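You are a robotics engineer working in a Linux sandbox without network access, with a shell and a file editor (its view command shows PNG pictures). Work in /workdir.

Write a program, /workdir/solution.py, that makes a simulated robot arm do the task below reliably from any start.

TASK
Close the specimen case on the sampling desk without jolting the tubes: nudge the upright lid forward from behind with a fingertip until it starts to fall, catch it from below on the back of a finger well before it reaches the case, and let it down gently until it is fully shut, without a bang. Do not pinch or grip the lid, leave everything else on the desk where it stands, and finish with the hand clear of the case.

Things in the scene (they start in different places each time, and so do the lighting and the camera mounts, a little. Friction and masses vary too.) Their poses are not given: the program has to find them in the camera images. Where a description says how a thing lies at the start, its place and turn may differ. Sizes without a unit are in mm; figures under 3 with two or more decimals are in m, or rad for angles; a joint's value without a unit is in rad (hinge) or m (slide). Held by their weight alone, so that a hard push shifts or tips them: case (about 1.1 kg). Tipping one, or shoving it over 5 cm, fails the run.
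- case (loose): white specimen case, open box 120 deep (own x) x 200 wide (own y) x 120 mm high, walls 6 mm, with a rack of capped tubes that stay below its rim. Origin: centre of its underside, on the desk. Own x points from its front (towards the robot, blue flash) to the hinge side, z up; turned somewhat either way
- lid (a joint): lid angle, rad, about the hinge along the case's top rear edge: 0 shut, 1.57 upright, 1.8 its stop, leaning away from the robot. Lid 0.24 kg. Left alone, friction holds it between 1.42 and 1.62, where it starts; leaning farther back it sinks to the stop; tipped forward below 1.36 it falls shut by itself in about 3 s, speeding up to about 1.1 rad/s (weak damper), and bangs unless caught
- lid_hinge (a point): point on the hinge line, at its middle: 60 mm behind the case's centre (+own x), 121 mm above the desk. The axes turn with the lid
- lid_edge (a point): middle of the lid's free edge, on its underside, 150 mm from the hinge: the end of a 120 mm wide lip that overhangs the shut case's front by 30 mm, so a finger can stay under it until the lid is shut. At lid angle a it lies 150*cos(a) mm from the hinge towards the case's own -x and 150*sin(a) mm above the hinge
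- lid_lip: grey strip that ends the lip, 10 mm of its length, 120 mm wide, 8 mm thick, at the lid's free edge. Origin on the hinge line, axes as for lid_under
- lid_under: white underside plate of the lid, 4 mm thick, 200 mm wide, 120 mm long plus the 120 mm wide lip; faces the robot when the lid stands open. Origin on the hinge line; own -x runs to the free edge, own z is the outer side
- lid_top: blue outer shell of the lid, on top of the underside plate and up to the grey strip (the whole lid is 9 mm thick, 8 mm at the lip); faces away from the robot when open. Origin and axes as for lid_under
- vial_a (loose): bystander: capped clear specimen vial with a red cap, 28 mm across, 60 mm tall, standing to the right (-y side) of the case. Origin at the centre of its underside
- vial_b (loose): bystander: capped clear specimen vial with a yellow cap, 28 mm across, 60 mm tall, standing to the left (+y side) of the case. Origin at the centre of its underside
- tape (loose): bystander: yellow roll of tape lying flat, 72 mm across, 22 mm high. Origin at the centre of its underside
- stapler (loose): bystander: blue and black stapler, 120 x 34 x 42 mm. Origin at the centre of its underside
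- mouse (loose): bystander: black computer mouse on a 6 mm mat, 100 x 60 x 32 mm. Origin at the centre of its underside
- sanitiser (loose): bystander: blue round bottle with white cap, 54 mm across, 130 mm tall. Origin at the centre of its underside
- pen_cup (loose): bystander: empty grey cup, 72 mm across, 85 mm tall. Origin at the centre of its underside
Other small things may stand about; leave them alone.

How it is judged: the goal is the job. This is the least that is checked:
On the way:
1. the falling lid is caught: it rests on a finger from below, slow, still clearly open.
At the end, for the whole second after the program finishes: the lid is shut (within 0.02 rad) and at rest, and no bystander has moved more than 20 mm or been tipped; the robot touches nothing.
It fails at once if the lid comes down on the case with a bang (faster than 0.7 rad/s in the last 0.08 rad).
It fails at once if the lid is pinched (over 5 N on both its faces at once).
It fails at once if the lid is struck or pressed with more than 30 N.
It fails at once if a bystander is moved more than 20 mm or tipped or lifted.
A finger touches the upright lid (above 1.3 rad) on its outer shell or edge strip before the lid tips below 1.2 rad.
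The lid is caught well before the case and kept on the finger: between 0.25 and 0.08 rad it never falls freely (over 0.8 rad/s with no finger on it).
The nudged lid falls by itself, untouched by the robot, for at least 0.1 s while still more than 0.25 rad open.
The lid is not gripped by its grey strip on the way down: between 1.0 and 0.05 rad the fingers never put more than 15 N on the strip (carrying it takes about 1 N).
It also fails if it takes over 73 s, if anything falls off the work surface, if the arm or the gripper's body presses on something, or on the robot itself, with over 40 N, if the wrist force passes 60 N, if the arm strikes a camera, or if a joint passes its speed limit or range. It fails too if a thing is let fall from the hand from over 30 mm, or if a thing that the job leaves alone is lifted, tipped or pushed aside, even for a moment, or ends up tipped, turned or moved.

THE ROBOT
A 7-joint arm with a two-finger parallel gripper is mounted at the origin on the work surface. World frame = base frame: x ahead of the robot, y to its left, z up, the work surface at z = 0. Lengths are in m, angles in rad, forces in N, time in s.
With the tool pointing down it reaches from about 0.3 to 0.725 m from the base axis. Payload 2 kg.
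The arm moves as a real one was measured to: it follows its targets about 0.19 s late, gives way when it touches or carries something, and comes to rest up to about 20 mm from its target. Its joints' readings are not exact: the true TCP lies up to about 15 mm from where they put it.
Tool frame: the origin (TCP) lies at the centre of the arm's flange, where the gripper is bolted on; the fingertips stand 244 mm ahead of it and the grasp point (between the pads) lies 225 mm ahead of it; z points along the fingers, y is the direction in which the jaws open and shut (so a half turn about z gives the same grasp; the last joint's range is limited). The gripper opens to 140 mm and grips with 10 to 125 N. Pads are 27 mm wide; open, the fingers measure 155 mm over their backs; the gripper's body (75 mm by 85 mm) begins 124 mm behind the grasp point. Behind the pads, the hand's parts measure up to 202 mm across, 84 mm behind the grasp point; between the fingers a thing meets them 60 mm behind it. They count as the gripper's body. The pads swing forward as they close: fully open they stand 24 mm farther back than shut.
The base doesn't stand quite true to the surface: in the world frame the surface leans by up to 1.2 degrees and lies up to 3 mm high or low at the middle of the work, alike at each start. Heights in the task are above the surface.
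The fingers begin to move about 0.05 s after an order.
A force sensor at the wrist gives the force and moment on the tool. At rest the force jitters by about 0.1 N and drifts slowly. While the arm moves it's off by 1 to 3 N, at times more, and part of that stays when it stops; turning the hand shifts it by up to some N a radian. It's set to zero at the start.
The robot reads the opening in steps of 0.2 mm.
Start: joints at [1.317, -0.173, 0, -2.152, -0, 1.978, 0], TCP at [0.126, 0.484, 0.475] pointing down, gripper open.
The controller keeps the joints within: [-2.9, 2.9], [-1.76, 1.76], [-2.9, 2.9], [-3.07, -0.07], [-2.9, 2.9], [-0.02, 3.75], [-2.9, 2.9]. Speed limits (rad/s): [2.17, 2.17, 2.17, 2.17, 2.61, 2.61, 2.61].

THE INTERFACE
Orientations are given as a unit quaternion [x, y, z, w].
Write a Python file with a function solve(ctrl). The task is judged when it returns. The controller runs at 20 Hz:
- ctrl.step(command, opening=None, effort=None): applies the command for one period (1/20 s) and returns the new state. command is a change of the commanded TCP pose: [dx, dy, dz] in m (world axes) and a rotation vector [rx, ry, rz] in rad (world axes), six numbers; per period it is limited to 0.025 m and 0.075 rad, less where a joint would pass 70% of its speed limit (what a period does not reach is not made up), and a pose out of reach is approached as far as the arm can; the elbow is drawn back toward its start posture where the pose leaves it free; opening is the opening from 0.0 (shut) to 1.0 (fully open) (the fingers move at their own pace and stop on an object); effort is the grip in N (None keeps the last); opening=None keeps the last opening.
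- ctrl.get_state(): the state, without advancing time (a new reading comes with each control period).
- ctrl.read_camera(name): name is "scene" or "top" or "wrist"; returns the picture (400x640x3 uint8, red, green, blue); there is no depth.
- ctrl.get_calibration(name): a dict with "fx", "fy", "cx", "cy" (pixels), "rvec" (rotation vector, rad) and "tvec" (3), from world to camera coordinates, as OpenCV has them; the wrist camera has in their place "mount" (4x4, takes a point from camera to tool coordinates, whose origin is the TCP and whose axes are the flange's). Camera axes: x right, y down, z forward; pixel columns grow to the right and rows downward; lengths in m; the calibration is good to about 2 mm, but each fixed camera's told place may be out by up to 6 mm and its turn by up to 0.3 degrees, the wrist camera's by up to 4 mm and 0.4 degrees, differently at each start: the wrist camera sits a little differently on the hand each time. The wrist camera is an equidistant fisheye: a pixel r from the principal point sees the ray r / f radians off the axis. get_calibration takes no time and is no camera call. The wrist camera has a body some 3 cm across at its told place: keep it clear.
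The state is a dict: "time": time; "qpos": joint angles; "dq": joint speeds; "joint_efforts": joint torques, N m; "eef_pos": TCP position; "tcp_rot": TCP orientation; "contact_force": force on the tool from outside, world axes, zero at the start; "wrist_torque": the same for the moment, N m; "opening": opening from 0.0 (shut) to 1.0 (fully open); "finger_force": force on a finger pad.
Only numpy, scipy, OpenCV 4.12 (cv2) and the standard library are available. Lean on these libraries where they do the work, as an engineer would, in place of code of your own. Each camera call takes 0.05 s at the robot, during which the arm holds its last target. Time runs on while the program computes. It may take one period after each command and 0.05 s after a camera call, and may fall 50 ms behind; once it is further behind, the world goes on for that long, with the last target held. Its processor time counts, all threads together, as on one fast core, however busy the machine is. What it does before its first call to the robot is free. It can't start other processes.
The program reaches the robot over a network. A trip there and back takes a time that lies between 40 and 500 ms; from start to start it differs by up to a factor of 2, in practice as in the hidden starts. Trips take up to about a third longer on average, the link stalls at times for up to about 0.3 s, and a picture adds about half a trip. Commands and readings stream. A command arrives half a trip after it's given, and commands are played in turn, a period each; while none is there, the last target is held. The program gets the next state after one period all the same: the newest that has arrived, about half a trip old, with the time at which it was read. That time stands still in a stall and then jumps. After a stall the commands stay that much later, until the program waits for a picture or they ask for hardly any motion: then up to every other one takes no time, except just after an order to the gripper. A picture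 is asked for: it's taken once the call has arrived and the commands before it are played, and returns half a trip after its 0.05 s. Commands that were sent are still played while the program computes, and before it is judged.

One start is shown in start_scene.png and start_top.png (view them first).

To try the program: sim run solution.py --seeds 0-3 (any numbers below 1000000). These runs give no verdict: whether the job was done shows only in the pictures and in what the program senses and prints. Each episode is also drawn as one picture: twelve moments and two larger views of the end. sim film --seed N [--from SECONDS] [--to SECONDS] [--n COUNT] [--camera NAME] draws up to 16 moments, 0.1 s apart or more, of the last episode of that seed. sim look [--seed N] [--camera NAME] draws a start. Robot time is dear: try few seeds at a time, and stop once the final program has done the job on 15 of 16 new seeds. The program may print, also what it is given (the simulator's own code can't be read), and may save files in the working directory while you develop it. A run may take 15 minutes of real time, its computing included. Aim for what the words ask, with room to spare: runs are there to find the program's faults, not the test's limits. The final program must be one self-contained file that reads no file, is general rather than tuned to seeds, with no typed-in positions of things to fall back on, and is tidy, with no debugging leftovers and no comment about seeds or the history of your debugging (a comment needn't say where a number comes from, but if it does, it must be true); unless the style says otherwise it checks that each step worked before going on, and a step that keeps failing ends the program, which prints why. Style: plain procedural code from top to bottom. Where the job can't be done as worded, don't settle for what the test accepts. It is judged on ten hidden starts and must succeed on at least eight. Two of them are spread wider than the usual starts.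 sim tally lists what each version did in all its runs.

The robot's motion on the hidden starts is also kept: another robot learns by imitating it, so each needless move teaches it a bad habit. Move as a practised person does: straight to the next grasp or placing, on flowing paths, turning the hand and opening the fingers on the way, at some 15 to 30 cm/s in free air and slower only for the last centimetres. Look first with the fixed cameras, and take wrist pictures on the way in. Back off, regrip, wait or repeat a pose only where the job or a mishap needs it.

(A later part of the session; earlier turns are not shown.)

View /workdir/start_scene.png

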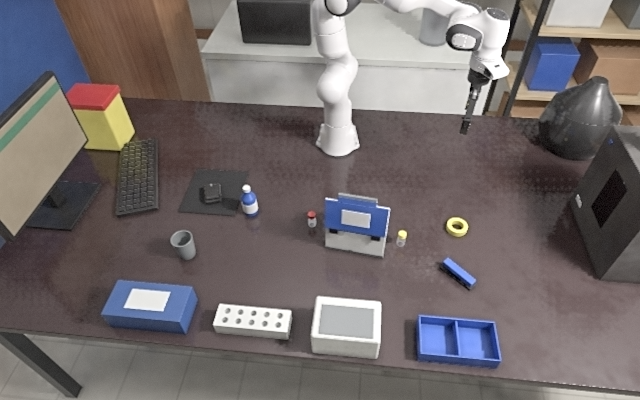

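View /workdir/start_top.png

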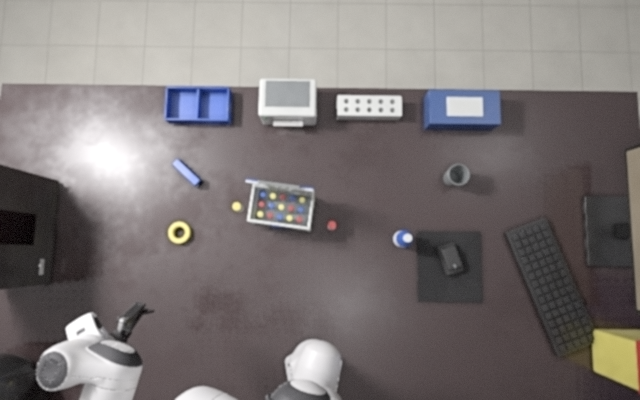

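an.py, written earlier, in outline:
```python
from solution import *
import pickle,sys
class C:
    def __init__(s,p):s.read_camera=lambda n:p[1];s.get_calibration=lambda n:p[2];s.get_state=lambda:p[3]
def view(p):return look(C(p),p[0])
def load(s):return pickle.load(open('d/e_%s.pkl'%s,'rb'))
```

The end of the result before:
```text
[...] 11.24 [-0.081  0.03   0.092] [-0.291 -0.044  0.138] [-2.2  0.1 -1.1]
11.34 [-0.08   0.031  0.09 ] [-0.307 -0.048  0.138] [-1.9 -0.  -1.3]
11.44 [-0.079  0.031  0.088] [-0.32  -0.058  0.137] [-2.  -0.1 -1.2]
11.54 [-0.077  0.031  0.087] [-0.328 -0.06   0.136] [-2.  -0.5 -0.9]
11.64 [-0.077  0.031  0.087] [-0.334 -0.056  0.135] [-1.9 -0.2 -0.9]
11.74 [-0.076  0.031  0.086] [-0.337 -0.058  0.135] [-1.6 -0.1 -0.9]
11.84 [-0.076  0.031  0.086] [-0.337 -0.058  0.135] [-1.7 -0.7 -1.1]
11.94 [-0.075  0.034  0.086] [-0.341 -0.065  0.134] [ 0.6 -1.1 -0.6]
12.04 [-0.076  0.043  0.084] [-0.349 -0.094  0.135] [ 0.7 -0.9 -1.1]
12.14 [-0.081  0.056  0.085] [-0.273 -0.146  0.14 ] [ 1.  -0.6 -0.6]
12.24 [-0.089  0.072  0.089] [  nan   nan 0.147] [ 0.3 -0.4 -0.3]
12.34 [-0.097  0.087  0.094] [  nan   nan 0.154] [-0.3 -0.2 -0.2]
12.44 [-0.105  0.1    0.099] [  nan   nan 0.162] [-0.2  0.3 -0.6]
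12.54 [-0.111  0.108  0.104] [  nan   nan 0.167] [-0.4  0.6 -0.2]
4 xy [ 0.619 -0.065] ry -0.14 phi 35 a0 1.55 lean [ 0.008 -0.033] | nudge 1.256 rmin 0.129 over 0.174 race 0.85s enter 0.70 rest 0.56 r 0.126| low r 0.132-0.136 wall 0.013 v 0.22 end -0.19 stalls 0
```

```bash
cd /workdir; sim film --seed 3 --from 4.8 --to 7.8 --n 16 --camera wrist; sim film --seed 4 --from 5.2 --to 8.2 --n 16 --camera wrist; ls -t pics | head -3
```

View /workdir/pics/film_9_3.png

```text
picture: /workdir/pics/part_0_3.png
picture: /workdir/pics/part_1_4.png
part_1_4.png
part_0_3.png
film_9_4.png
```

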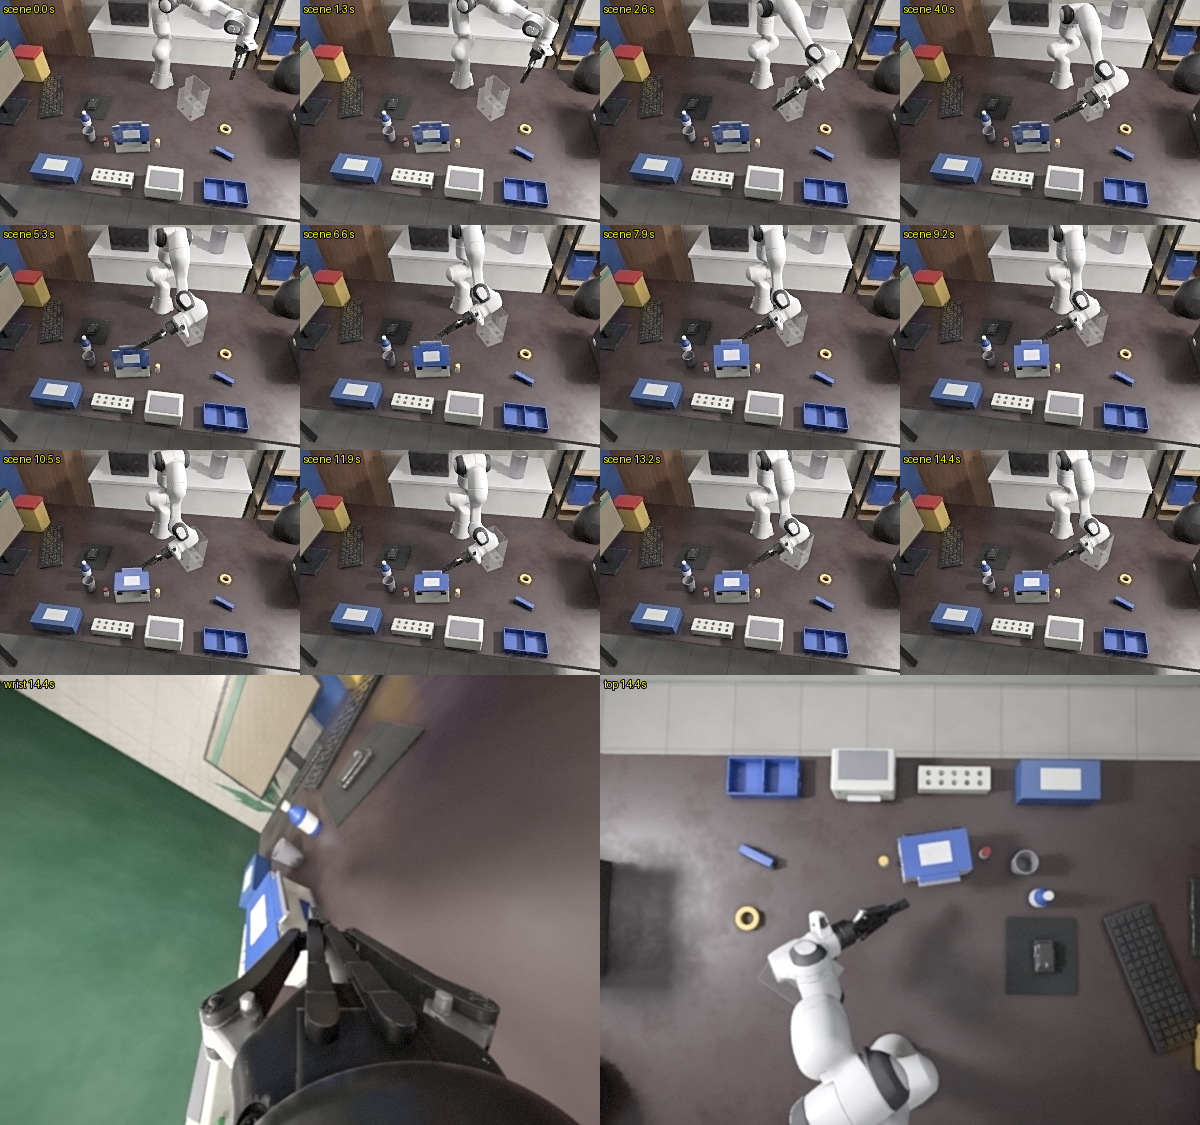

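View /workdir/pics/part_0_3.png

View /workdir/pics/part_1_4.png

```bash
cd /workdir; sim tally | tail -3; for s in $(seq 10 33); do sim look --seed $s; done | awk '{print $2}' > l.txt; python3 - <<'E'
from an import *
ims=[cv2.imread(f.strip())[80:330,150:550] for f in open('l.txt')]
cv2.imwrite('o2.png',np.vstack([np.hstack(ims[i:i+4]) for i in range(0,24,4)]))
rows=[]
for s in(3,4):
    P=load(s)['P'];rows.append(np.hstack([P[2][1],cv2.resize(P[5][1][100:300,180:500],(640,400)),P[4][1]]))
cv2.imwrite('o.png',np.vstack(rows)[...,::-1])
E
```

View /workdir/o.png

View /workdir/o2.png

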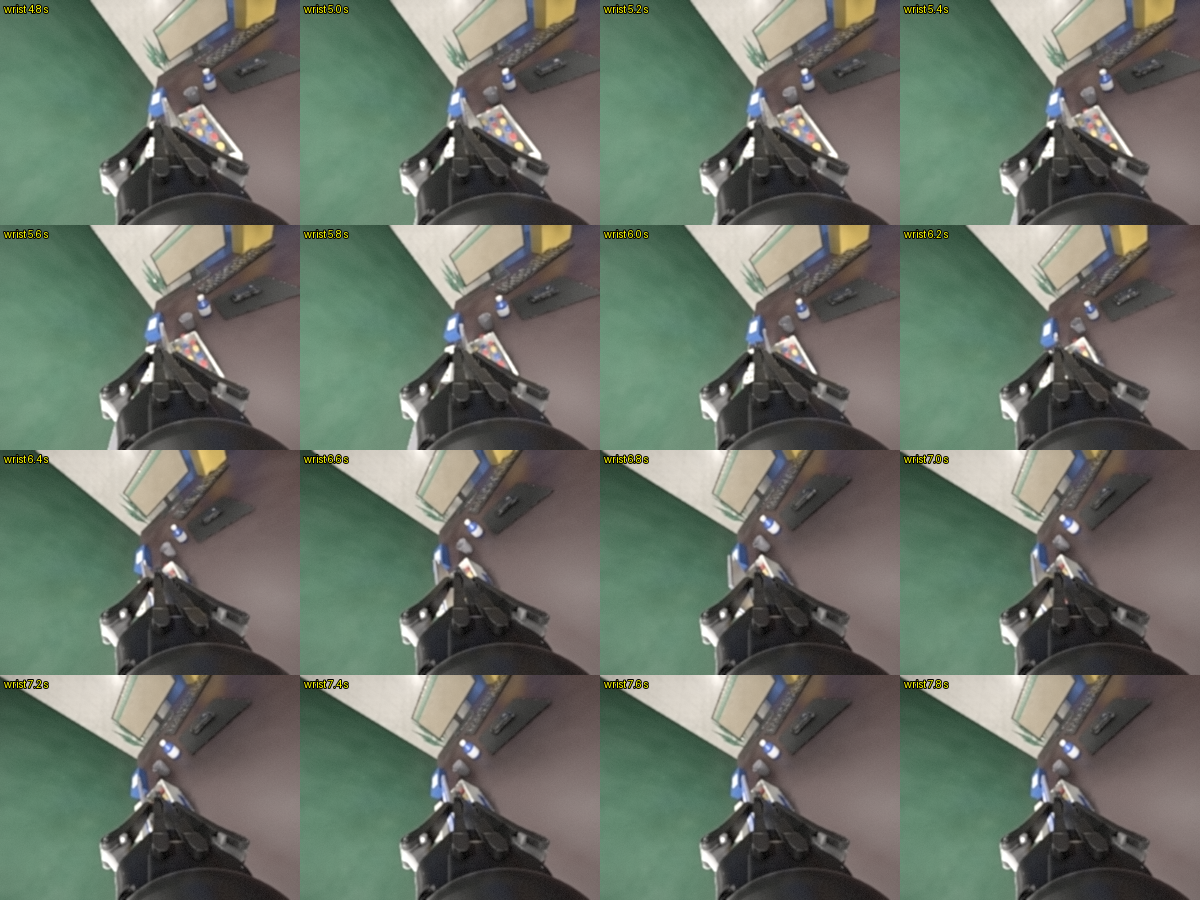

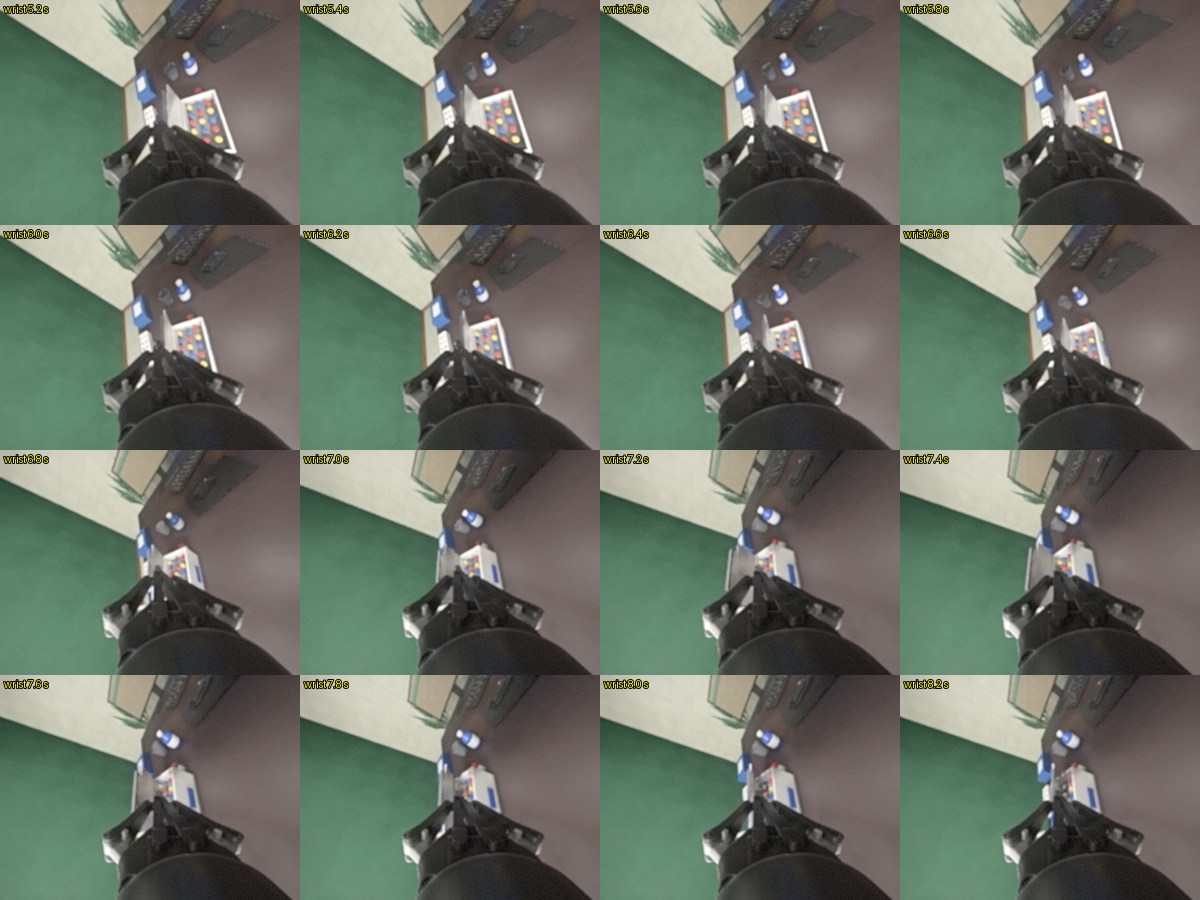

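```text
version 3, probe.py: 3 runs, on seeds 3-5; peak wrist force 2 N, highest fall 0 mm, largest shift of a thing to be left alone 34 mm
version 4, dev.py: 2 runs, on seeds 3-4; peak wrist force 4 N, highest fall 0 mm, largest shift of a thing to be left alone 26 mm
The program as it stands hasn't run.
```

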